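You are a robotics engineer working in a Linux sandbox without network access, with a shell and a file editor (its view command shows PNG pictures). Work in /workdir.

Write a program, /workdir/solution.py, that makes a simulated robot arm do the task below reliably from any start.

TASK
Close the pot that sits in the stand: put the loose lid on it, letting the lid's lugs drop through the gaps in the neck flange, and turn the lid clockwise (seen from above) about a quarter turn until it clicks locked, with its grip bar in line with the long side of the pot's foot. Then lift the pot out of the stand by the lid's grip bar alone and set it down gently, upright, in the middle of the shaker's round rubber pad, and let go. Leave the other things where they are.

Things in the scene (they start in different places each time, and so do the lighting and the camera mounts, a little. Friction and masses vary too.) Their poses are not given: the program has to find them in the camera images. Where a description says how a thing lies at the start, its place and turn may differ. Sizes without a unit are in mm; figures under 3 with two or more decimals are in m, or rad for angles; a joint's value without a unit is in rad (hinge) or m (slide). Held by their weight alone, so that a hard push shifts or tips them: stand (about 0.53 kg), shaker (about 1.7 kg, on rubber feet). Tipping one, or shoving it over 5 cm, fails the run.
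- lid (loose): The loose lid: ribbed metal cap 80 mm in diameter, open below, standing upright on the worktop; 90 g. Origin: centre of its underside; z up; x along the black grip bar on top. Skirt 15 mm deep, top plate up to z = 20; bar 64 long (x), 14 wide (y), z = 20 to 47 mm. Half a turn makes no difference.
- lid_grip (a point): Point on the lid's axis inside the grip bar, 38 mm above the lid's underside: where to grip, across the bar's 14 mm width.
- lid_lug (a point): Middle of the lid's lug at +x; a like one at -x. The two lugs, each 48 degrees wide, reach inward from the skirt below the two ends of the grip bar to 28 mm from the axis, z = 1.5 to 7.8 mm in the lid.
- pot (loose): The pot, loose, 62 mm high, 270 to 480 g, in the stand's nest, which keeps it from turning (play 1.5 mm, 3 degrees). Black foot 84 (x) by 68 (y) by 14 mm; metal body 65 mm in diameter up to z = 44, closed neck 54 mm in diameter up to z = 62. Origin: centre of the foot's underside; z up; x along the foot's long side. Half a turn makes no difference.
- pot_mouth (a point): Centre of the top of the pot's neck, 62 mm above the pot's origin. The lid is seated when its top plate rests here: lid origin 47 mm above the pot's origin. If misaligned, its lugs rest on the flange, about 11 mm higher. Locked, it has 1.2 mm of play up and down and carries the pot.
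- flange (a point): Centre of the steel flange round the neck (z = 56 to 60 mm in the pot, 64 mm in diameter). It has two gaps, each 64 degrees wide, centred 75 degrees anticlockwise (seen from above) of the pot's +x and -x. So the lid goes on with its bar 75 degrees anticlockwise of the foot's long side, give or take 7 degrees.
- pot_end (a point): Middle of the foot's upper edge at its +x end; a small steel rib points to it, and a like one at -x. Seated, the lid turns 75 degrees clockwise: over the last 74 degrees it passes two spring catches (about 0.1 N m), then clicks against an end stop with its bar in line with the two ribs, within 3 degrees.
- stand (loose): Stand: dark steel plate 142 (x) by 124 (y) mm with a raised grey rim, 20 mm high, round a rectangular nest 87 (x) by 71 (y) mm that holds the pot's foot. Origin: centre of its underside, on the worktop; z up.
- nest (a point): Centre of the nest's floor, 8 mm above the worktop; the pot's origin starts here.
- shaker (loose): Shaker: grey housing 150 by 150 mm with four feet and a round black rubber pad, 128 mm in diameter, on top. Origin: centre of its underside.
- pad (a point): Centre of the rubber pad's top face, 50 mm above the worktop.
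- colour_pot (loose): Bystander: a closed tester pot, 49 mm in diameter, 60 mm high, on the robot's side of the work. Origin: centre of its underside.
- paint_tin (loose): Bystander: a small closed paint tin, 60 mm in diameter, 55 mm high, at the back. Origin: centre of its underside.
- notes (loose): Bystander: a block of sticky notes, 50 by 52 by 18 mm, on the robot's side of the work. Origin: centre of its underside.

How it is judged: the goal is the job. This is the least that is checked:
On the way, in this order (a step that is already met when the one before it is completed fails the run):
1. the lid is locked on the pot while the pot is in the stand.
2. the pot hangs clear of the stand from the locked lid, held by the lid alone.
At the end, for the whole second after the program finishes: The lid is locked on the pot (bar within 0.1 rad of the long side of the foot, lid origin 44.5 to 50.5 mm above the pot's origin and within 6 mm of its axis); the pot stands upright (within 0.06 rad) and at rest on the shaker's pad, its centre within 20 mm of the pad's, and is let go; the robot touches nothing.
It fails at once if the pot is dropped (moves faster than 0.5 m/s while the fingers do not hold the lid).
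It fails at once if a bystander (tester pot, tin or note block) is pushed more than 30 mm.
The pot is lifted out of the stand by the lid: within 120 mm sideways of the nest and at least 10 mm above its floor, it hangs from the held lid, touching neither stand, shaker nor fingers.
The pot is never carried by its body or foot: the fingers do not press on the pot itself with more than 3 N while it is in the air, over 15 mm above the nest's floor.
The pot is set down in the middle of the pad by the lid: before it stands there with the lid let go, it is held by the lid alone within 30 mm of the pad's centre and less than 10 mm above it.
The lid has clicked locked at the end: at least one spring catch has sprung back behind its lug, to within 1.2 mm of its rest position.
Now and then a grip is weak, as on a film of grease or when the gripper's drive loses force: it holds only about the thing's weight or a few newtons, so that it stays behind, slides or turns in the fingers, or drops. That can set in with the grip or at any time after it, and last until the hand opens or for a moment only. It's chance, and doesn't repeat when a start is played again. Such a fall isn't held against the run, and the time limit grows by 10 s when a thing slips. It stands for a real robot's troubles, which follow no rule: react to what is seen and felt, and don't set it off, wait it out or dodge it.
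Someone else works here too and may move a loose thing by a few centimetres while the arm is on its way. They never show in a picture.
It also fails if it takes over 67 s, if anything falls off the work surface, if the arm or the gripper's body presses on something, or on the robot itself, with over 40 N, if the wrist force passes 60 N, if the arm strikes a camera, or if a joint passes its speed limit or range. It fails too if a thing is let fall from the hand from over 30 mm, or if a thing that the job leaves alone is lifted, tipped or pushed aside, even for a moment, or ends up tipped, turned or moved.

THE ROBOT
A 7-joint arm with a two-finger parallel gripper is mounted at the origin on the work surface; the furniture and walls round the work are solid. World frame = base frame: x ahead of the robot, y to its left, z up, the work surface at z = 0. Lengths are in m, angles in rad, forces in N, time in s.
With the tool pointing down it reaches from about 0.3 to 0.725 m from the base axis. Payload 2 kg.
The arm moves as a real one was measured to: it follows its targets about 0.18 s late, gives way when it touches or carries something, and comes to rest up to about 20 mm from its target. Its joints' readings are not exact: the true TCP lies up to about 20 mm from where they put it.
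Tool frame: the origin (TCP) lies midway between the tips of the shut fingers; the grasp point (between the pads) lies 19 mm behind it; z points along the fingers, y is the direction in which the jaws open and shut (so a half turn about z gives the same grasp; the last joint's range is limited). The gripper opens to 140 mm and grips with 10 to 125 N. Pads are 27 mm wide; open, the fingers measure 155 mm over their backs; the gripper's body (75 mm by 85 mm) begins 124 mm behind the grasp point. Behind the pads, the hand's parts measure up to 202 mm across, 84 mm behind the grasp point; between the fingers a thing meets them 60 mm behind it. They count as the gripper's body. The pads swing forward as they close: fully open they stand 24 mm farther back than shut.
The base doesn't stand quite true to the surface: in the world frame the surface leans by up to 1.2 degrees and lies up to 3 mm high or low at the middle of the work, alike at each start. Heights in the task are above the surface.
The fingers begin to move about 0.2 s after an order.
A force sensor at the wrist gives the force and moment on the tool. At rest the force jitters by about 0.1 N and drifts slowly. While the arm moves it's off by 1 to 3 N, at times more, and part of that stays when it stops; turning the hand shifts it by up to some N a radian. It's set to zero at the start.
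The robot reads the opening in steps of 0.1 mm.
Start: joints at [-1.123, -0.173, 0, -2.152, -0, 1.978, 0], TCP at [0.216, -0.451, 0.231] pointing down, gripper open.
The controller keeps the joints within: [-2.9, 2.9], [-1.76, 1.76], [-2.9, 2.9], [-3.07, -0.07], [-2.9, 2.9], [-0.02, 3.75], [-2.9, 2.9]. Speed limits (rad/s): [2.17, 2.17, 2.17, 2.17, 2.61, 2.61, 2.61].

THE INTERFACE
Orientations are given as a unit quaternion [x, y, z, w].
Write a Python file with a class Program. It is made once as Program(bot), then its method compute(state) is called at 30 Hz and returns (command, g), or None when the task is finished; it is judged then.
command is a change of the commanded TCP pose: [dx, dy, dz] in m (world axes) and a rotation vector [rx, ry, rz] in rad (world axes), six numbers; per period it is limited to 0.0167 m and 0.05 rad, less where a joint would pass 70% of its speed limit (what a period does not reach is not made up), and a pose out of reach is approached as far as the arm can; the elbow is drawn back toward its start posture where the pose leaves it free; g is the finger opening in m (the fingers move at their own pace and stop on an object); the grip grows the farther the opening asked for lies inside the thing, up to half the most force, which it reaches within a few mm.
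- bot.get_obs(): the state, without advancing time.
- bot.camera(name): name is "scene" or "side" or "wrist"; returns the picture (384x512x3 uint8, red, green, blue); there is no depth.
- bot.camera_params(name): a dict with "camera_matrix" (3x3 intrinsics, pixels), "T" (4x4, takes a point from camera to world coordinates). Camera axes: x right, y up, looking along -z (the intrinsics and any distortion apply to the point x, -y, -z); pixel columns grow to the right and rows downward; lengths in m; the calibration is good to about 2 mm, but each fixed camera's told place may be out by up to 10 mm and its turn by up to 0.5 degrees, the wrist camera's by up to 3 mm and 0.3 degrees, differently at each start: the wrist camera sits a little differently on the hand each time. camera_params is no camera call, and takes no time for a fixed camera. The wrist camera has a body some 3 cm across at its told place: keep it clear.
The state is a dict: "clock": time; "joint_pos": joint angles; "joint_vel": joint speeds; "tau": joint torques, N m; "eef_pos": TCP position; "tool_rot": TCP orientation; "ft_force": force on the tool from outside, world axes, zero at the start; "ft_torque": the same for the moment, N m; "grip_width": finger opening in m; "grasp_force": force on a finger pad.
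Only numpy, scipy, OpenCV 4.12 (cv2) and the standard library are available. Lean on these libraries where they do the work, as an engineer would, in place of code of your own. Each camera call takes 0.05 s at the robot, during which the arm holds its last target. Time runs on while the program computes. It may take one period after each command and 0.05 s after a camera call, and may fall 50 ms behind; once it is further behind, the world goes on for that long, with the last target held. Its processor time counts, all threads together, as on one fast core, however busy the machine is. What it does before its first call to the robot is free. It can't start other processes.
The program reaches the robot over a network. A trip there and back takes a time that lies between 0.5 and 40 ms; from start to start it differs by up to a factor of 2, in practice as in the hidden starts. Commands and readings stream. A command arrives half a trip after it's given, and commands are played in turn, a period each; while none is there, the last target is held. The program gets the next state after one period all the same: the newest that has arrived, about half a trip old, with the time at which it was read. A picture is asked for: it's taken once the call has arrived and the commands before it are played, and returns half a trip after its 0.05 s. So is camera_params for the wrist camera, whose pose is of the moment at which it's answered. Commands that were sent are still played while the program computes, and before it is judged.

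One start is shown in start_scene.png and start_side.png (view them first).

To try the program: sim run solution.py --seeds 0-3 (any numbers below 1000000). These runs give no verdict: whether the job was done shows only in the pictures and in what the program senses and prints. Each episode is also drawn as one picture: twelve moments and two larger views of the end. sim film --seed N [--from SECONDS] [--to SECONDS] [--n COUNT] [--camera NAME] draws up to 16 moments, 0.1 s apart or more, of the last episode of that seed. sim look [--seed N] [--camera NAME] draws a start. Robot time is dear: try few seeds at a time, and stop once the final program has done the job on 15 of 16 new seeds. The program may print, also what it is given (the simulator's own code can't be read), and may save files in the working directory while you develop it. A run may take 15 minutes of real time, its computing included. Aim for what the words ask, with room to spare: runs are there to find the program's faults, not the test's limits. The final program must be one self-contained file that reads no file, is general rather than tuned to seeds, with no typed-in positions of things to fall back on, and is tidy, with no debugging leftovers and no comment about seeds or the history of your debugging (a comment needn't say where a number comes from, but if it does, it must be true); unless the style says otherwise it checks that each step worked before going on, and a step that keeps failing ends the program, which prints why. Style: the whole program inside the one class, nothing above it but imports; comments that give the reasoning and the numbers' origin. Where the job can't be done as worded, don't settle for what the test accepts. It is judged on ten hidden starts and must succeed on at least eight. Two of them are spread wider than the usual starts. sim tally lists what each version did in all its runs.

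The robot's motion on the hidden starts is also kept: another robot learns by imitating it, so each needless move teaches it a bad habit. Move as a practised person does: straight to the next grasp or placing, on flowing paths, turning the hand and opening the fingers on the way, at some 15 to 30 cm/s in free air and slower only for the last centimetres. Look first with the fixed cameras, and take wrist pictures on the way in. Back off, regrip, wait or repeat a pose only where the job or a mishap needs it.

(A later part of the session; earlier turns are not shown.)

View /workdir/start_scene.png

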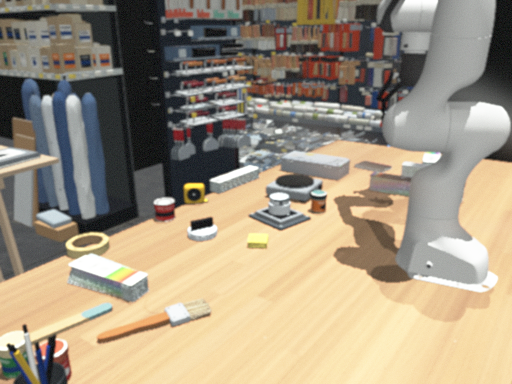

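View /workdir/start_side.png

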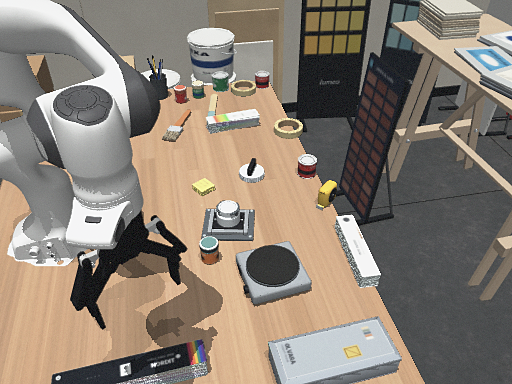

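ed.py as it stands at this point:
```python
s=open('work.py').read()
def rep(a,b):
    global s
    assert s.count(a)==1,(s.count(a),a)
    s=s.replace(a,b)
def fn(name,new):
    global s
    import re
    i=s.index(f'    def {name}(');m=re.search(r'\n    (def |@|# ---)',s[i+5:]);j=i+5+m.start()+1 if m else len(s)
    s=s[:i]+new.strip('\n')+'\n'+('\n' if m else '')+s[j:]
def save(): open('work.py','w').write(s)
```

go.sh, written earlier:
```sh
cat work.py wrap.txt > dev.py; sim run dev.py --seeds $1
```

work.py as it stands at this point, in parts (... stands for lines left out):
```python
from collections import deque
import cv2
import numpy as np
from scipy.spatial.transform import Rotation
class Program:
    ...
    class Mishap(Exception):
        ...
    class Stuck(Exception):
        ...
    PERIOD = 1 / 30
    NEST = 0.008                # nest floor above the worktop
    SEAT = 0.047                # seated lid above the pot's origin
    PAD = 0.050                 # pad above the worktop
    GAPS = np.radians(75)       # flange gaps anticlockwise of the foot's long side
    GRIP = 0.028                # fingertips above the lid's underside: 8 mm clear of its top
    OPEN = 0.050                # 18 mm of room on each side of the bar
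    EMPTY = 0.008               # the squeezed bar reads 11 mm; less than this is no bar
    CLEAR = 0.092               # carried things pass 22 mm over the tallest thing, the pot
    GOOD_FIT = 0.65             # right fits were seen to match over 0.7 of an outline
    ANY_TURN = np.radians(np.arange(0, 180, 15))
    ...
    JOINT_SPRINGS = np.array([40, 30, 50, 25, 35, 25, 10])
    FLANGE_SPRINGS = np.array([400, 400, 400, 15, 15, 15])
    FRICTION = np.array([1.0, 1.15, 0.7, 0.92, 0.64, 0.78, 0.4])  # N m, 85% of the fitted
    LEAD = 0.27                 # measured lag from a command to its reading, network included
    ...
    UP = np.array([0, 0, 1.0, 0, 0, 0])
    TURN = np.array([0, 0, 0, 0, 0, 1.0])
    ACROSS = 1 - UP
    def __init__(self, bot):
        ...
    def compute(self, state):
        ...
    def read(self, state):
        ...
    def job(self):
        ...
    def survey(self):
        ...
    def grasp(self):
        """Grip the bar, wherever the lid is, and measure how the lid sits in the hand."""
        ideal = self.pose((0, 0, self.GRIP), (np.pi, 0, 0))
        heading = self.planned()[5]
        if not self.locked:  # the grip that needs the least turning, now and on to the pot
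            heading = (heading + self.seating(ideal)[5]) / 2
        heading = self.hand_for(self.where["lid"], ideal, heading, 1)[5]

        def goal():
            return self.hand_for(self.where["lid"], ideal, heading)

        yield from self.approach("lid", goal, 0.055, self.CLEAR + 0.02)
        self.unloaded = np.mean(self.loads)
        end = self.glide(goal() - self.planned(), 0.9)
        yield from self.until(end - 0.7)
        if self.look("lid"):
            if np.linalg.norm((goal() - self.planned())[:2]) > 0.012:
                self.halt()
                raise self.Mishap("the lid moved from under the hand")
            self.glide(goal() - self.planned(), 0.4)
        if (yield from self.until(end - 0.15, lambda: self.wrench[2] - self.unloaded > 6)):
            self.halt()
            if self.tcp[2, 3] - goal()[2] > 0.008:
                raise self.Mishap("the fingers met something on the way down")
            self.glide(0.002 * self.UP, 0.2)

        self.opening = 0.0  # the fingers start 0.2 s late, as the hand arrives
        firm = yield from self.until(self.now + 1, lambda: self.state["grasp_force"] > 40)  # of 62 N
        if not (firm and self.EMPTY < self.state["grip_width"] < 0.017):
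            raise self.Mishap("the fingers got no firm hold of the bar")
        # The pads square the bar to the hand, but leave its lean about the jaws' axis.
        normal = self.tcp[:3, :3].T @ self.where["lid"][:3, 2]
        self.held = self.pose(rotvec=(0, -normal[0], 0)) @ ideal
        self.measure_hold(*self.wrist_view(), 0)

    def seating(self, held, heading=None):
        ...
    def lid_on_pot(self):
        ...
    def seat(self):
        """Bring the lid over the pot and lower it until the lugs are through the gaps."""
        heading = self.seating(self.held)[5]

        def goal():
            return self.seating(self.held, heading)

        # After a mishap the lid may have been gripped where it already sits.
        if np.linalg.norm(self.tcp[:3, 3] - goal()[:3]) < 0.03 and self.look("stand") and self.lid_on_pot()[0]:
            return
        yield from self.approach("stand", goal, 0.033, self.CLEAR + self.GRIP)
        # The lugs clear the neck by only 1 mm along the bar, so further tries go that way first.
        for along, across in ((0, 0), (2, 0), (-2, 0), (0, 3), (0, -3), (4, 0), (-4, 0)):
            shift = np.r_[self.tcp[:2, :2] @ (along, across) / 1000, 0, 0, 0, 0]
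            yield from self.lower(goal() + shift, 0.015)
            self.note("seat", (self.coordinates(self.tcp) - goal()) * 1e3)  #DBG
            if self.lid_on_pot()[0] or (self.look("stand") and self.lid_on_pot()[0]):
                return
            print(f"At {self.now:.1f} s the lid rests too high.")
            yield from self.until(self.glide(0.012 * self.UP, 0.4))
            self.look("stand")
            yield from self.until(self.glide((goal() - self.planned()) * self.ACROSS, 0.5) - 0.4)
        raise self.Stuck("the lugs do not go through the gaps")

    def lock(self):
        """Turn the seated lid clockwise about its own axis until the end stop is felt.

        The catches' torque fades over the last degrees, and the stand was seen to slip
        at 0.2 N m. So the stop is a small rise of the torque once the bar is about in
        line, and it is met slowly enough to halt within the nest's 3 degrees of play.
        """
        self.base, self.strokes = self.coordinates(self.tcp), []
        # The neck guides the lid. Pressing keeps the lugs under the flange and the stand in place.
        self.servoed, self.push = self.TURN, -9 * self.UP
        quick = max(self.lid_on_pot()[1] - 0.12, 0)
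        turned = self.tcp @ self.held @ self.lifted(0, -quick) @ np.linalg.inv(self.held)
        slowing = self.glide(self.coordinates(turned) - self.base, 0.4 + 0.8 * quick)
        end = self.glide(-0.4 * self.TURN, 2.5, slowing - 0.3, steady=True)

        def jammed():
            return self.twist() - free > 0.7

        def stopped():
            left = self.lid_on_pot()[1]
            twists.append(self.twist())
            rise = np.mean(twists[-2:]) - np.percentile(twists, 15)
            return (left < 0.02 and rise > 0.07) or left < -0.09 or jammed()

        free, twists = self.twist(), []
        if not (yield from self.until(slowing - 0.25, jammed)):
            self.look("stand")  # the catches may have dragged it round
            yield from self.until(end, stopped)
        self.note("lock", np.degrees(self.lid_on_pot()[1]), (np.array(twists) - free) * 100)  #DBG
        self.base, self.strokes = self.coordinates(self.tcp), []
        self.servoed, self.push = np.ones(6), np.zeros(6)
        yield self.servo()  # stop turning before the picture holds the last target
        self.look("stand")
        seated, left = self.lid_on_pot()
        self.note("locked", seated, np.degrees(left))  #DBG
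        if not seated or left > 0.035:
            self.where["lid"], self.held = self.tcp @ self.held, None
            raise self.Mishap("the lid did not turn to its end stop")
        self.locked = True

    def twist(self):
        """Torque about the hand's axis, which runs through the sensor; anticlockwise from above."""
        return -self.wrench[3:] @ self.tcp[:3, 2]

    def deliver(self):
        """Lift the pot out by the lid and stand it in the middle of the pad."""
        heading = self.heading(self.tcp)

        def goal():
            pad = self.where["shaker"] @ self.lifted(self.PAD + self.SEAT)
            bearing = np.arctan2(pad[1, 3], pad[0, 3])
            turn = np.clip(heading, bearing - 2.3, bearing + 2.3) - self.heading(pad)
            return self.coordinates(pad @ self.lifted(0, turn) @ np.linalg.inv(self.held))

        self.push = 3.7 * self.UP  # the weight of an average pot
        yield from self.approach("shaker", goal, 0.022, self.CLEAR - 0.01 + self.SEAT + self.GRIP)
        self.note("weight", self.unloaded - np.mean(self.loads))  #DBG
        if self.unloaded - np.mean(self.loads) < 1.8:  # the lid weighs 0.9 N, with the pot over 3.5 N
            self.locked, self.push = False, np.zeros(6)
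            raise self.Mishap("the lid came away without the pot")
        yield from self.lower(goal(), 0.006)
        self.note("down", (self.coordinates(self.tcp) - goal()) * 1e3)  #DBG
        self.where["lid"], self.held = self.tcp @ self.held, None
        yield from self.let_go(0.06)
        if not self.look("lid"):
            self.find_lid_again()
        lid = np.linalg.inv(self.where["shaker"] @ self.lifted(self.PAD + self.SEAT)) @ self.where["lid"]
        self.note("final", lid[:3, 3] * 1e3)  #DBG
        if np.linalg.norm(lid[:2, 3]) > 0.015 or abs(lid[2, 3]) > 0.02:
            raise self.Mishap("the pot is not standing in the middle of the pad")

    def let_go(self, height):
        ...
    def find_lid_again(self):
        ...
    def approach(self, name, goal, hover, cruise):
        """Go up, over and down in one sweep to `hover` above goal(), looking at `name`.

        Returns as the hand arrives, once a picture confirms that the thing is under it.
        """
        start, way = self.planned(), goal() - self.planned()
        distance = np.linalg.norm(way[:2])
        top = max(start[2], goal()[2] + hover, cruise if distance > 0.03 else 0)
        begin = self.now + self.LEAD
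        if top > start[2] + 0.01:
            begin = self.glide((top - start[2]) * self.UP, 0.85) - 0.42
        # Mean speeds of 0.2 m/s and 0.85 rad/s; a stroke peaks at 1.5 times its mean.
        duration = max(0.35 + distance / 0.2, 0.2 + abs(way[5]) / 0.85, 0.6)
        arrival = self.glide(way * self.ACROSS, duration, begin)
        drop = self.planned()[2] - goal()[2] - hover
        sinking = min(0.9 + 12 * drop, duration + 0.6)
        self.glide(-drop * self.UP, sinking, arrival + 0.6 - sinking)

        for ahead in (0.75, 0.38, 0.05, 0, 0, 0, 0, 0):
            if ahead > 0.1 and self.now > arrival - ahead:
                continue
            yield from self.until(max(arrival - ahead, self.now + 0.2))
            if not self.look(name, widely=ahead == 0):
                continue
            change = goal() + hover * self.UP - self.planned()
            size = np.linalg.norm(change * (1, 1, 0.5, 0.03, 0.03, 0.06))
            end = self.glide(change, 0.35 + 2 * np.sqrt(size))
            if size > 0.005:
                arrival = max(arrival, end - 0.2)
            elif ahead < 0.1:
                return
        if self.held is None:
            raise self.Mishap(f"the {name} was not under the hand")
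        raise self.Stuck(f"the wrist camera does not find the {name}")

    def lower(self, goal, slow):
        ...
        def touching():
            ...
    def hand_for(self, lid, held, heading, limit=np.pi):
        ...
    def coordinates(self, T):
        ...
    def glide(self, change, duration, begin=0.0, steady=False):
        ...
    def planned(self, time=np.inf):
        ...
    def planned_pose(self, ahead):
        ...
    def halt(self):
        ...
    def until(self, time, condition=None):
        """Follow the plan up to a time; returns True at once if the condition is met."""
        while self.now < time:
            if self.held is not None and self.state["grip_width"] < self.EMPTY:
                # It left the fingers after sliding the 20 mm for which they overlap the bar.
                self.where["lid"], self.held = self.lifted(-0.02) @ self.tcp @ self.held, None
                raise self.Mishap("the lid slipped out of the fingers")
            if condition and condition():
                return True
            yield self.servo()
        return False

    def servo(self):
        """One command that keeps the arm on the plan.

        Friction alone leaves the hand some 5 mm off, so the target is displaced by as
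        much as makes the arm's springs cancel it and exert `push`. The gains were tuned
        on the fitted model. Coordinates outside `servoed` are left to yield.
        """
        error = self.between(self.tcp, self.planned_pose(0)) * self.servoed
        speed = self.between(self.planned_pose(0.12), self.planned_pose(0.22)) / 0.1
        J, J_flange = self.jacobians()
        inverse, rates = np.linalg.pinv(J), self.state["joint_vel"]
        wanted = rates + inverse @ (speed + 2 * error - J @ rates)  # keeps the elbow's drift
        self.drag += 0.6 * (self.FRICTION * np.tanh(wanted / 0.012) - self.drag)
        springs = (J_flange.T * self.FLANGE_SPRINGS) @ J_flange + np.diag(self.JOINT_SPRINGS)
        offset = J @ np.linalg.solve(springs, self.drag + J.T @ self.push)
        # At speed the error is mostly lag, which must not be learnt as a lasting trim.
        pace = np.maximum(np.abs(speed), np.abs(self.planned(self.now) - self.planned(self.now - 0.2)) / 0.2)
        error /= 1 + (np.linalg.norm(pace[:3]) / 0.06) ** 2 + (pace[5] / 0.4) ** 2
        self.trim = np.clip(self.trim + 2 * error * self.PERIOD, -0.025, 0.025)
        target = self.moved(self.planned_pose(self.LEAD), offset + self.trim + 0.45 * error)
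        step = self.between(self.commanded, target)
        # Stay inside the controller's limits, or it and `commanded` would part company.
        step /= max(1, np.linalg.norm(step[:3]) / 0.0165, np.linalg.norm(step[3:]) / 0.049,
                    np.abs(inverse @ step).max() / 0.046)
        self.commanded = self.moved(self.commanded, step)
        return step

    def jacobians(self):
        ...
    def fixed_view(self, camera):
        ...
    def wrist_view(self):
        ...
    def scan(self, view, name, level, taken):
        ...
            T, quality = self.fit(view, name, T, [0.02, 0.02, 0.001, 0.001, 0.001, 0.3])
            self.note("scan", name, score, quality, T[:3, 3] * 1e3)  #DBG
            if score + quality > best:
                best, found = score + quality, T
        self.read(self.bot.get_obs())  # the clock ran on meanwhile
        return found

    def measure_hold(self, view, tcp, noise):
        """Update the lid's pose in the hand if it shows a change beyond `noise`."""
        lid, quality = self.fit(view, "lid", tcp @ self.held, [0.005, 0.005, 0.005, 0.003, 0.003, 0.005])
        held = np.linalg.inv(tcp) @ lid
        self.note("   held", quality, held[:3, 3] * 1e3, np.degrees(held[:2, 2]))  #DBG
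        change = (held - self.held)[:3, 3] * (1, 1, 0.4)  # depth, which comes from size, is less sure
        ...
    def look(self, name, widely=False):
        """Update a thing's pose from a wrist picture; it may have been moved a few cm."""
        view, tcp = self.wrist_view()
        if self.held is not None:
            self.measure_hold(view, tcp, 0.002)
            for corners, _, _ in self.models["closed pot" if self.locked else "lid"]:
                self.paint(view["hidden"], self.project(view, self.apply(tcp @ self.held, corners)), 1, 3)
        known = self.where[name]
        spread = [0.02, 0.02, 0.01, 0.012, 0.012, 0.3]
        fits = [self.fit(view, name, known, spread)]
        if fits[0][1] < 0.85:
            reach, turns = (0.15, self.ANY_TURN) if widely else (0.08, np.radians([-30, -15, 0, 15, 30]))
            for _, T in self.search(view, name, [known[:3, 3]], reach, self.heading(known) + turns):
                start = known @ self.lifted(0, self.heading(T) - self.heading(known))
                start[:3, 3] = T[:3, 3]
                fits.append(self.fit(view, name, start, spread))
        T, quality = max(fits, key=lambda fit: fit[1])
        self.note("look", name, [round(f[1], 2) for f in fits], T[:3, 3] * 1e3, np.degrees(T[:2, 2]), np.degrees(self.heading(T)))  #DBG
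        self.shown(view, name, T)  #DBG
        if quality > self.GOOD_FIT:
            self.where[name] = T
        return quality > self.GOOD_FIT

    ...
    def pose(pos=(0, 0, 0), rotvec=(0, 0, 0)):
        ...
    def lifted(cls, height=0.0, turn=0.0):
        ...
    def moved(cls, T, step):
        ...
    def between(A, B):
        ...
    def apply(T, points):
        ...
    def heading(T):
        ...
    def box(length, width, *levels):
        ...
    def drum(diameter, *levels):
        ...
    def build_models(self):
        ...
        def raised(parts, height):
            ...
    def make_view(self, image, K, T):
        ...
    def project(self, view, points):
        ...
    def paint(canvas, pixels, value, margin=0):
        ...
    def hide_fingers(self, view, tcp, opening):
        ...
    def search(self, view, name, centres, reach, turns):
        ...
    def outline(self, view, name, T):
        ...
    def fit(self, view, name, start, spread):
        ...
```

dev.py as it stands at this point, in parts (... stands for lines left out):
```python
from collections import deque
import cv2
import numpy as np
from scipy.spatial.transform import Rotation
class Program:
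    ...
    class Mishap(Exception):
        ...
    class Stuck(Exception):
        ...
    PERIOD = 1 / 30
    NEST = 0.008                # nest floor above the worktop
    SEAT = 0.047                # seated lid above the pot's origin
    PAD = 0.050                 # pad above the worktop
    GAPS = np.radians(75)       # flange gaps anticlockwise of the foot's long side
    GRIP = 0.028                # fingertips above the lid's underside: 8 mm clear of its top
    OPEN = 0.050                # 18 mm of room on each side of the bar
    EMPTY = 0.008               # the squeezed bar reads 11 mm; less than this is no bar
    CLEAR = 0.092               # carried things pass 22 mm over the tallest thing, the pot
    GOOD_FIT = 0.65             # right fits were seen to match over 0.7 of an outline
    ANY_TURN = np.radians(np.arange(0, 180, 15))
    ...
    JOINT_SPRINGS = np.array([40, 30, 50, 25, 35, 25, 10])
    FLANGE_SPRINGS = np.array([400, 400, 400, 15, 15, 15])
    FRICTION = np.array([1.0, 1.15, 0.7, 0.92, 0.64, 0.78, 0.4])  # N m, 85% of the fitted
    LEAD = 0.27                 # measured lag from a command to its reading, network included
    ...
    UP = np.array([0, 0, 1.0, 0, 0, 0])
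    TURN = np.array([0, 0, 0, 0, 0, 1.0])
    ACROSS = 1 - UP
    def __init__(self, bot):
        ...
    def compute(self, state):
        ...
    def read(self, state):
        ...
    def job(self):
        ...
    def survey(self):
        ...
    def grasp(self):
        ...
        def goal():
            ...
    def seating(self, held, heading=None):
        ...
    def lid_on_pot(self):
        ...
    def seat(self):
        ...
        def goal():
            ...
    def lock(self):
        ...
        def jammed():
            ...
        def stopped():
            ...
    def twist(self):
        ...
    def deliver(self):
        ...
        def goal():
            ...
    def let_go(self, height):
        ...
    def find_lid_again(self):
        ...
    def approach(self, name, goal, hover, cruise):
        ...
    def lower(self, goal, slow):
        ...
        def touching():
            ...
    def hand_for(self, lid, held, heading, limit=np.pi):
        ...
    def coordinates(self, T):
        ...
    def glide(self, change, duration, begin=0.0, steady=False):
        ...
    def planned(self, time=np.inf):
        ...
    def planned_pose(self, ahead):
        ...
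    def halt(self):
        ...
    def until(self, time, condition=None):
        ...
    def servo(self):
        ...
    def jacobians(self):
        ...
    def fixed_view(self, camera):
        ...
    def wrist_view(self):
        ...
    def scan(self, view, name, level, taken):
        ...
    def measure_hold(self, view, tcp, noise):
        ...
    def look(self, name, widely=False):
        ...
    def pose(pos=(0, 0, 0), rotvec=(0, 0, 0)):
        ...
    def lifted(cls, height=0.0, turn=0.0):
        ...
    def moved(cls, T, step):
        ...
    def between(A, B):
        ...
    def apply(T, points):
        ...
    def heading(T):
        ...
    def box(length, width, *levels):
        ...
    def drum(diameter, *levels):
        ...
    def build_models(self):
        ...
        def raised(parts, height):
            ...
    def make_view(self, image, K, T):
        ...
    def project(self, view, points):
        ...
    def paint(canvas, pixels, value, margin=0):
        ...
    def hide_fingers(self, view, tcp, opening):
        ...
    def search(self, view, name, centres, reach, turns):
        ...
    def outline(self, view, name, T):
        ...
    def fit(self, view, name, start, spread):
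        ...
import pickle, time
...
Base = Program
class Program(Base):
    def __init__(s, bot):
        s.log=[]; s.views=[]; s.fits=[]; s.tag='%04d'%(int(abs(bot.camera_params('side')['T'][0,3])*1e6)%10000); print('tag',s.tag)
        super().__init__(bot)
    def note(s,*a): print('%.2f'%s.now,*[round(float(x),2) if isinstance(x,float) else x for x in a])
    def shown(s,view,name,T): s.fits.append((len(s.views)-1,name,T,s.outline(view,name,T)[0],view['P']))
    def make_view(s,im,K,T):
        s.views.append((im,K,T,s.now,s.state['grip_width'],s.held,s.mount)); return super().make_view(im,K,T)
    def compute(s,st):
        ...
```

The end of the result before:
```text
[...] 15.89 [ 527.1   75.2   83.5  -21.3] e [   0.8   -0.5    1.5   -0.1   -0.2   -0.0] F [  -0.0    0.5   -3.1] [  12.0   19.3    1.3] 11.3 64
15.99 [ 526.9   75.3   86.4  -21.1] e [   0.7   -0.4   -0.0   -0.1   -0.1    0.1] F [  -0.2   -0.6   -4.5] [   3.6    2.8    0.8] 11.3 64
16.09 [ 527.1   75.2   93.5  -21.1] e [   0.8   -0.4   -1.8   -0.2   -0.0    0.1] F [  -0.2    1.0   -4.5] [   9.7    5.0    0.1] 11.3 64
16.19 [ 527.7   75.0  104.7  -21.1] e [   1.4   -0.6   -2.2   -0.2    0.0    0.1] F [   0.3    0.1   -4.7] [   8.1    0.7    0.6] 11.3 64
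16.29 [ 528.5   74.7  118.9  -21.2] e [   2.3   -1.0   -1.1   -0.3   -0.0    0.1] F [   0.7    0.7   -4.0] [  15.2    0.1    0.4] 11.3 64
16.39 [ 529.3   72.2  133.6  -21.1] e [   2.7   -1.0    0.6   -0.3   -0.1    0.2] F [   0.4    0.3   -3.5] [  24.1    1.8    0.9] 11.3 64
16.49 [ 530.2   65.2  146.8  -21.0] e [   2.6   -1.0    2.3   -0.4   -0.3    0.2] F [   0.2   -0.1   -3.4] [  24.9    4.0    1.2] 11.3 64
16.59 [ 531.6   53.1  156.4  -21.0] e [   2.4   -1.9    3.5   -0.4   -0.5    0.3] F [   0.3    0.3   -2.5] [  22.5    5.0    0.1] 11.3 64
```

```bash
cd /workdir; export OMP_NUM_THREADS=1; python3 - <<'E'
from ed import *
fn('measure_hold','''
    def measure_hold(self, view, tcp, margin):
        """Update the lid's pose in the hand if a new one fits better than the old by `margin`."""
        _, before = self.fit(view, "lid", tcp @ self.held, [1e-6] * 6)
        lid, quality = self.fit(view, "lid", tcp @ self.held, [0.005, 0.005, 0.005, 0.003, 0.003, 0.005])
        self.note("   held", before, quality, (np.linalg.inv(tcp) @ lid)[:3, 3] * 1e3)  #DBG
        if quality > max(self.GOOD_FIT, before + margin):
            self.held = np.linalg.inv(tcp) @ lid
''')
rep("self.measure_hold(*self.wrist_view(), 0)","self.measure_hold(*self.wrist_view(), -np.inf)")
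rep("            self.measure_hold(view, tcp, 0.002)","            # Against grey things the lid's rim is faint, so only a clear slide counts.\n            self.measure_hold(view, tcp, 0.25)")
rep("""        end = self.glide(goal() - self.planned(), 0.9)
        yield from self.until(end - 0.7)
""","""        self.glide(goal() + 0.018 * self.UP - self.planned(), 0.65)
        end = self.glide(-0.018 * self.UP, 1.05)  # a slow tail, or the arm overshoots by 4 mm
        yield from self.until(end - 0.85)
""")
rep("self.until(end - 0.15, lambda","self.until(end - 0.25, lambda")
rep("""        target = self.moved(""","""        # The arm's mass makes it overshoot most in height, so that is led by its acceleration too.
        offset[2] += 0.6 * np.diff([self.planned(self.now + ahead)[2] for ahead in (0.05, 0.15, 0.25)], 2)[0]
        target = self.moved(""")
rep("""lambda: self.state["grasp_force"] > 40)  # of 62 N""","lambda: not self.weak())")
rep('''    def twist(self):''','''    def weak(self):
        """A sound grip reads 64 N at the pads; less than half of that is a failing one."""
        return self.state["grasp_force"] < 32

    def give_up_hold(self):
        """Note where the lid is, and that the hand is no longer to hold it."""
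        self.where["lid"], self.held = self.tcp @ self.held, None

    def twist(self):''')
import ed
ed.s=ed.s.replace('''self.where["lid"], self.held = self.tcp @ self.held, None
            raise''','''self.give_up_hold()
            raise''').replace('''self.where["lid"], self.held = self.tcp @ self.held, None
        yield''','''self.give_up_hold()
        yield''')
rep('''                # It left the fingers after sliding the 20 mm for which they overlap the bar.
                self.where["lid"], self.held = self.lifted(-0.02) @ self.tcp @ self.held, None
''','''                self.give_up_hold()
                self.where["lid"][2, 3] -= 0.02  # it slid the length of the pads' overlap with the bar
''')
rep('''        start, way = self.planned(), goal() - self.planned()
''','''        if self.held is not None and self.weak() and not self.strokes:  # the load still rests
            self.give_up_hold()
            raise self.Mishap("the grip is too weak to lift with")
        start, way = self.planned(), goal() - self.planned()
''')
rep('''
        for ahead in (0.75''','''
        # If the grip fails while the load is still over its place, that is the safest spot for it.
        if self.held is not None and rising and (yield from self.until(begin - 0.15, self.weak)):
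            self.base, self.strokes = np.r_[start[:2], self.planned(self.now + 0.1)[2], start[3:]], []
            yield from self.until(self.glide(start - self.base, 0.5),
                                  lambda: self.wrench[2] - self.unloaded > 5)
            self.halt()
            self.give_up_hold()
            raise self.Mishap("the grip weakened during the lift")

        for ahead in (0.75''')
rep('''        if top > start[2] + 0.01:
''','''        rising = top > start[2] + 0.01
        if rising:
''')
rep('''        # The lugs clear the neck by only 1 mm along the bar, so further tries go that way first.
        for along, across in ((0, 0), (2, 0), (-2, 0), (0, 3), (0, -3), (4, 0), (-4, 0)):
            shift = np.r_[self.tcp[:2, :2] @ (along, across) / 1000, 0, 0, 0, 0]
            yield from self.lower(goal() + shift, 0.015)
''','''        # The lugs clear the neck by only 1 mm along the bar, so further tries go that way.
        for along in (0, 0.0025, -0.0025):
            shift = np.r_[along * self.tcp[:2, 0], 0, 0, 0, 0]
            if along:
                print(f"At {self.now:.1f} s the lid rests too high.")
                yield from self.until(self.glide(0.012 * self.UP, 0.4))
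                self.look("stand")
                yield from self.until(self.glide((goal() + shift - self.planned()) * self.ACROSS, 0.5) - 0.4)
            yield from self.lower(goal() + shift, 0.015)
''')
rep('''            print(f"At {self.now:.1f} s the lid rests too high.")
            yield from self.until(self.glide(0.012 * self.UP, 0.4))
            self.look("stand")
            yield from self.until(self.glide((goal() - self.planned()) * self.ACROSS, 0.5) - 0.4)
        raise self.Stuck("the lugs do not go through the gaps")''','''        self.give_up_hold()  # it may sit askew in the hand; left on the flange it comes level
        raise self.Mishap("the lugs did not go through the gaps")''')
rep("(left < 0.02 and rise","(left < 0 and rise")
save()
E
python3 - <<'E'
s=open('wrap.txt').read()
s=s.replace("def note(s,*a): print(","def note(s,*a):\n        if a[0]=='scan' and (a[2]+a[3]<1.25 or a[3]>.7): return\n        if a[0]=='   held' and a[2]-a[1]<.12: return\n        print(")
open('wrap.txt','w').write(s)
E
sh go.sh 3-8
```

```text
seed 3: ran (21.2 s, 0.4 s of it while the program computed)
  peaks (forces smoothed over 0.04 s; joint_speed as a share of its limit): {'wrist_N': 11.06, 'joint_speed': 0.52}; upsets: ['lid was moved 25 mm at 2.3 s']
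  printed:
    tag 5266
    3.08 look lid [0.35, 0.95] [438.4  25.5  -3.1] [-0.1  0.1] 113.37
    3.50 look lid [1.0] [438.2  26.4  -1.2] [-0.9 -0.3] 113.18
    3.83 look lid [1.0] [438.7  26.9  -0.3] [-1.4 -0.5] 113.01
    4.42 look lid [0.98] [438.8  28.4  -0.7] [-1.4 -0.4] 113.2
    5.46    held 0.4 0.96 [-0.   1.3 25.4]
    8.72 look stand [0.5, 0.94] [ 565.  -350.3    9.9] [-1.3  1.7] 3.0
    9.11 look stand [0.92] [ 564.3 -350.3    9.1] [-1.4  2.4] 2.89
    9.43 look stand [0.97] [ 564.4 -349.5    8.8] [-1.2  2. ] 3.06
    10.93 seat [ 0.7  0.8  0.5  2.3 -1.7  1.8]
    12.43 look stand [0.98] [ 563.6 -349.7    9.2] [-1.3  2.3] 3.09
    13.27 lock -2.38 [ 1.2  0.4 -0.3  0.2  2.5  0.3 -0.8 -0.1  0.8 -0.2 -0.4  0.   0.2 -0.1  0.9  0.   0.3  0.4  0.7  1.3  3.1  4.7  5.4  6.1  7.3  8.8]
    13.40 look stand [0.99] [ 563.3 -349.9    9.2] [-1.2  2.3] 3.16
    13.40 locked True -3.58
    16.73 look shaker [0.46, 0.88] [556.4 242.6   0.8] [-0.6  0.4] 170.16
    17.12 look shaker [0.92] [556.8 243.3   1. ] [-0.9  0.6] 169.7
    17.44 look shaker [0.93] [557.  243.2   2.2] [-1.3  0.8] 169.47
    17.44 weight 4.61
    18.57 down [ 1.2 -0.2  0.9 -3.6 -5.4  1.7]
    19.71 look lid [0.93] [556.8 242.8  98.4] [-1.6  1.1] -0.11
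    19.71 final [-2.4  1.5 -0.8]
    Done at 19.7 s: the closed pot stands on the pad.
seed 4: ran (18.43 s, 0.4 s of it while the program computed)
  peaks (forces smoothed over 0.04 s; joint_speed as a share of its limit): {'wrist_N': 12.64, 'joint_speed': 0.49}
  printed:
    tag 2138
    4.24 look lid [0.1, 0.97] [591.  207.6  -5.9] [-0.5  0.4] 59.31
    4.70 look lid [0.99] [589.6 207.2  -2.9] [-1.2  0.9] 59.28
    5.03 look lid [0.98] [588.2 207.8  -1.6] [-1.6  1.4] 59.43
    5.62 look lid [0.98] [587.7 208.4  -1.5] [-1.7  1.6] 59.65
    6.66    held 0.23 0.91 [-1.8  1.2 27.3]
    8.32    held 0.74 0.88 [-0.9  1.3 30.9]
    8.32 look stand [0.43, 0.96] [567.2 -47.    2.7] [-2.1  0.9] 160.26
    8.71    held 0.38 0.55 [-0.7  1.3 31.7]
    8.71 look stand [0.99] [566.9 -47.6   1.9] [-1.9  1.6] 160.28
    9.03    held 0.48 0.69 [-0.2  1.4 32.1]
    9.03 look stand [1.0] [566.2 -47.9   1.2] [-1.8  1.4] 160.28
    10.40 seat [ 0.8  0.2  3.9 -1.  -2.6  0.6]
    11.90    held 0.72 0.86 [-1.1  1.4 31.9]
    11.90 look stand [0.99] [564.6 -47.3   1.3] [-1.4  1.4] 160.1
    12.60 lock -0.95 [10.7  9.7  9.5 10.1 13.2 11.2 11.7 11.3 11.1 11.5 10.5 11.  10.3 11.4 11.6 12.6 12.5 13.3 13.8 15.8 17.5 19.2]
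    12.73    held 0.71 0.85 [-1.2  1.5 32.6]
    12.73 look stand [0.98] [564.3 -47.2   1.2] [-1.2  1.3] 160.2
    12.73 locked True -2.08
    13.96    held 0.62 0.8 [-0.6  1.5 31.3]
    13.96 look shaker [0.18, 0.92] [ 572.3 -222.3   13. ] [-2.   0.8] 170.46
    14.35    held 0.73 0.86 [-1.2  1.3 30.5]
    14.35 look shaker [0.96] [ 571.5 -226.3    6.1] [-2.2  0.6] 170.1
    14.97 look shaker [0.97] [ 570.8 -227.     4. ] [-2.3  1.1] 170.01
    14.97 weight 3.4
    15.81 down [ 1.5  0.6  4.4  2.3 -3.3  3. ]
    16.94 look lid [0.88] [ 570.3 -226.8  100.7] [-2.1  1.5] -22.13
    16.94 final [-3.7  1.  -0.4]
    Done at 16.9 s: the closed pot stands on the pad.
seed 5: ran (21.51 s, 0.38 s of it while the program computed)
  peaks (forces smoothed over 0.04 s; joint_speed as a share of its limit): {'wrist_N': 13.86, 'joint_speed': 0.5}
  printed:
    tag 2274
    0.02 scan shaker 0.79 0.48 [ 243.9 -483.5    0. ]
    2.90 look lid [0.19, 0.95] [ 440.4 -345.5   -1.8] [-0.3  0.3] 59.49
    3.35 look lid [0.95] [ 440.5 -344.9   -0.8] [-1.1  0.9] 59.33
    3.70 look lid [0.98] [ 440.4 -343.4    0.6] [-1.3  1.3] 59.3
    4.28 look lid [0.97] [ 440.8 -342.9    3.1] [-1.5  1.5] 59.47
    5.27    held 0.81 0.96 [ 0.4  0.5 26.9]
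    8.55 look stand [0.08, 0.98] [478.9 218.9  -0.9] [-0.2  0.2] 169.82
    9.00 look stand [0.98] [479.1 218.6  -1.1] [-0.7  0.3] 169.42
    9.32 look stand [0.99] [478.9 218.9  -1.9] [-1.2  0.5] 169.41
    10.42 seat [ 1.7  0.8 13.   0.9 -5.1 -0.8]
    10.50 look stand [0.96] [478.2 219.8  -1.8] [-1.5  0.5] 169.46
    At 10.5 s the lid rests too high.
    11.29 look stand [0.99] [478.6 219.8  -1.9] [-1.6  0.5] 169.45
    13.06 seat [ 0.8  2.1  1.1  0.7 -0.   0.9]
    14.54 look stand [0.95] [476.3 221.8  -2.4] [-1.1  0.4] 169.55
    15.14 lock -0.25 [-0.  -0.1 -1.4 -1.5  1.8  0.2 -0.1  0.1 -0.3 -1.  -1.2 -0.8 -1.4 -0.6 -1.  -0.7  2.1  5.1  9.4]
    15.26 look stand [0.94] [476.3 222.2  -2.4] [-0.9  0.4] 169.43
    15.26 locked True -0.99
    17.04 look shaker [0.16, 0.92] [584.8 -60.1  -1.9] [-0.6  0.1] 165.69
    17.52 look shaker [0.89] [583.  -56.9   3.3] [-0.8 -0.2] 166.01
    17.84 look shaker [0.91] [582.3 -57.1   2.7] [-1.   0.5] 166.11
    17.84 weight 3.59
    18.91 down [ 1.4  0.3  2.2  2.9 -6.3  2.3]
    20.02 look lid [0.87] [581.8 -58.   99.8] [-1.  1.] -12.53
    20.02 final [-1.5  1.4  0.1]
    Done at 20.0 s: the closed pot stands on the pad.
seed 6: ran (19.26 s, 0.39 s of it while the program computed)
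  peaks (forces smoothed over 0.04 s; joint_speed as a share of its limit): {'wrist_N': 12.18, 'joint_speed': 0.48}
  printed:
    tag 6767
    0.03 scan shaker 0.79 0.52 [ 221.9 -479.9   -0. ]
    2.97 look lid [0.23, 0.99] [ 607.8 -175.8    5.4] [0.  0.2] 164.64
    3.46 look lid [1.0] [ 607.  -175.8    5.3] [0.1 0.8] 164.29
    3.78 look lid [0.97] [ 606.6 -174.3    5.7] [0.  1.2] 164.54
    4.38 look lid [1.0] [ 606.6 -173.3    5.7] [-0.   1.2] 164.81
    5.42    held 0.79 0.99 [-0.6  0.4 25.6]
    8.38 look stand [0.98] [516.7 318.9  -0.1] [-0.5 -0.2] -6.7
    8.77 look stand [0.98] [516.8 319.2   2.2] [-1.   0.2] -6.45
    9.09 look stand [0.99] [516.9 319.4   1.7] [-1.5  0.8] -6.41
    10.43 seat [-0.3  0.8 -0.2  0.1 -0.8  3.8]
    11.93 look stand [0.93] [515.1 319.6   1.4] [-1.2  0.7] -6.48
    12.82 lock -2.74 [ 9.9  9.1  7.8  8.4 10.7 10.2  8.8 10.2 10.6 10.4 10.9 11.1 10.8 11.4 11.  11.7 11.2 11.2 12.1 12.  12.5 13.4 13.  13.8 14.7 15.9 16.  18.2]
    12.96 look stand [0.94] [514.8 319.4   1.4] [-1.1  0.5] -6.82
    12.96 locked True -3.46
    14.78 look shaker [0.15, 0.87] [444.9  28.8   3.8] [-1.7 -0.1] 84.36
    15.21 look shaker [0.94] [445.   29.    3.1] [-2.2 -0.4] 84.41
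    15.53 look shaker [0.93] [444.5  28.4   1.9] [-2.4  0.1] 84.5
    15.53 weight 4.64
    16.63 down [ 1.  -0.9  1.  -2.1 -3.4  0.4]
    17.77 look lid [0.93] [442.3  25.7  97.2] [-2.3  0.8] -10.27
    17.77 final [-2.7 -2.  -1.7]
    Done at 17.8 s: the closed pot stands on the pad.
seed 7: ran (25.9 s, 0.53 s of it while the program computed)
  peaks (forces smoothed over 0.04 s; joint_speed as a share of its limit): {'wrist_N': 13.99, 'joint_speed': 0.49}
  printed:
    tag 6909
    3.28 look lid [0.15, 1.0] [613.  -64.4   2.2] [-0.6  0.1] 90.35
    3.77 look lid [0.99] [611.8 -64.2   2.4] [-1.4  0.1] 89.68
    4.10 look lid [0.99] [611.2 -62.7   3.7] [-1.9  0.1] 89.92
    4.70 look lid [0.99] [611.3 -61.3   3.6] [-2.3  0.1] 89.85
    5.73    held 0.26 0.98 [-1.3  2.1 26.2]
    9.16 look stand [0.32, 0.95] [491.6 283.2   1.1] [-0.5  0.1] 167.02
    9.62 look stand [0.99] [491.9 283.7   1.2] [-1.2  0.2] 166.93
    9.94 look stand [1.0] [491.6 283.9   0.3] [-1.5  0.4] 167.02
    11.64 seat [ 0.5  2.  -2.7  3.1 -5.6  3.2]
    13.14    held 0.74 0.86 [-2.2  2.1 23.6]
    13.14 look stand [0.97] [489.  283.1  -0.2] [-1.5  0.3] 166.73
    13.78 lock -0.14 [ 3.5  2.4  2.8  4.1  6.1  4.5  3.4  4.7  5.1  4.3  4.6  3.8  4.2  4.3  4.3  6.9 10.1 13.2 15.1 18.5]
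    13.91    held 0.62 0.87 [-2.2  2.1 24.5]
    13.91 look stand [0.96] [488.7 283.1   0. ] [-1.6  0.3] 166.83
    13.91 locked True -1.17
    At 14.7 s the grip weakened during the lift.
    15.87 again [(0.85, array([490.1, 282.7,  53.3]), array([-0.,  0.])), (0.81, array([489.2, 283.4,  60.4]), array([ 3.6, -1.1])), (0.84, array([490.3, 282.5,  51.8]), array([0.1, 0. ])), (0.87, array([490.1, 282.6,  52.9]), array([-0.4,  0.2])), (0.76, array([489. , 283.2,  65.1]), array([0.2, 0.5])), (0.75, array([487.7, 283.4,  75.1]), array([-3.8,  1.7]))]
    16.26 look lid [0.88] [490.4 282.5  51.2] [ 0.1 -0. ] 165.59
    16.55 look lid [0.93] [490.6 282.2  51.6] [0.1 0. ] 165.31
    16.92 look lid [0.9] [490.  282.5  51.8] [ 0.1 -0. ] 165.34
    17.52 look lid [0.9] [489.1 282.8  52.2] [0.  0.1] 165.51
    18.54    held 0.29 0.81 [-1.5  2.2 26.5]
    21.27 look shaker [0.14, 0.89] [ 419.3 -192.1    3.6] [-0.5 -0.2] 98.37
    21.73 look shaker [0.93] [ 418.3 -191.8    4.2] [-0.7 -0.4] 98.61
    22.06 look shaker [0.93] [ 418.1 -192.8    2.4] [-0.8 -0.2] 98.61
    22.06 weight 4.74
    23.23 down [ 0.3  0.1 -0.7  0.4 -2.  -1.3]
    24.36 look lid [0.96] [ 416.8 -193.7   97.9] [-0.7  0.3] -15.31
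    24.36 final [-0.6 -0.  -1.6]
    Done at 24.4 s: the closed pot stands on the pad.
seed 8: ran (21.02 s, 0.36 s of it while the program computed)
  peaks (forces smoothed over 0.04 s; joint_speed as a share of its limit): {'wrist_N': 12.0, 'joint_speed': 0.5}; upsets: ['lid was moved 16 mm at 3.2 s']
  printed:
    tag 3075
    0.03 scan shaker 0.78 0.5 [ 248.  -496.7    0.1]
    3.60 look lid [0.12, 0.94] [ 586.4 -234.5    2.8] [0.1 0.2] 95.79
    4.03 look lid [0.93] [ 585.5 -233.2    3. ] [-0.3  0.4] 96.22
    4.35 look lid [0.94] [ 584.9 -232.8    4.5] [-0.9  0.7] 96.43
    4.95 look lid [0.97] [ 585.  -231.6    4.9] [-1.   1.1] 96.4
    5.98    held 0.16 0.94 [ 0.6  2.1 23.8]
    8.34 look stand [0.1, 0.92] [437.4 136.   -5.2] [-0.2  0. ] 13.18
    8.77 look stand [0.99] [439.8 134.5   0.3] [-0.6  0.1] 12.56
    9.09 look stand [0.99] [439.8 134.5   0.3] [-1.   0.5] 12.5
    10.12 seat [ 1.7  0.2 14.2 -0.  -7.2 -0.2]
    10.22 look stand [0.98] [439.3 135.3   0.3] [-1.2  0.6] 12.54
    At 10.2 s the lid rests too high.
    11.03 look stand [0.99] [439.6 135.    0.1] [-1.4  0.7] 12.52
    12.69 seat [ 0.4  2.4  1.4 -0.1 -0.3  0.7]
    14.18 look stand [0.97] [438.8 133.4  -0.8] [-1.1  1. ] 12.5
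    14.78 lock -0.19 [ 5.1  4.2  4.3  4.4  7.3  6.3  4.9  5.6  5.2  5.5  5.1  5.2  5.2  5.7  8.  10.2 12.4 13.8 15.6]
    14.91 look stand [0.95] [438.4 133.4  -0.9] [-1.2  1. ] 11.75
    14.91 locked True -0.48
    16.30 look shaker [0.13, 0.8] [535.6 337.6  -8.2] [-0.5  0.3] 85.96
    16.80 look shaker [0.94] [533.5 333.5  -1.9] [-0.8  0.7] 85.87
    17.43 look shaker [0.92] [531.7 331.7   0.5] [-1.6  0.6] 85.31
    17.43 weight 4.43
    18.40 down [ 2.5  1.   2.8 -1.7 -5.6  2.6]
    19.52 look lid [0.88] [533.3 331.8  97.4] [-1.9  0.8] 9.97
    19.52 final [-0.6 -4.4 -0.2]
    Done at 19.5 s: the closed pot stands on the pad.
seed 3 drawn, picture: /workdir/pics/film_13_3.png
seed 4 drawn, picture: /workdir/pics/film_13_4.png
seed 5 drawn, picture: /workdir/pics/film_13_5.png
seed 6 drawn, picture: /workdir/pics/film_13_6.png
seed 7 drawn, picture: /workdir/pics/film_13_7.png
seed 8 drawn, picture: /workdir/pics/film_13_8.png
6 run
```

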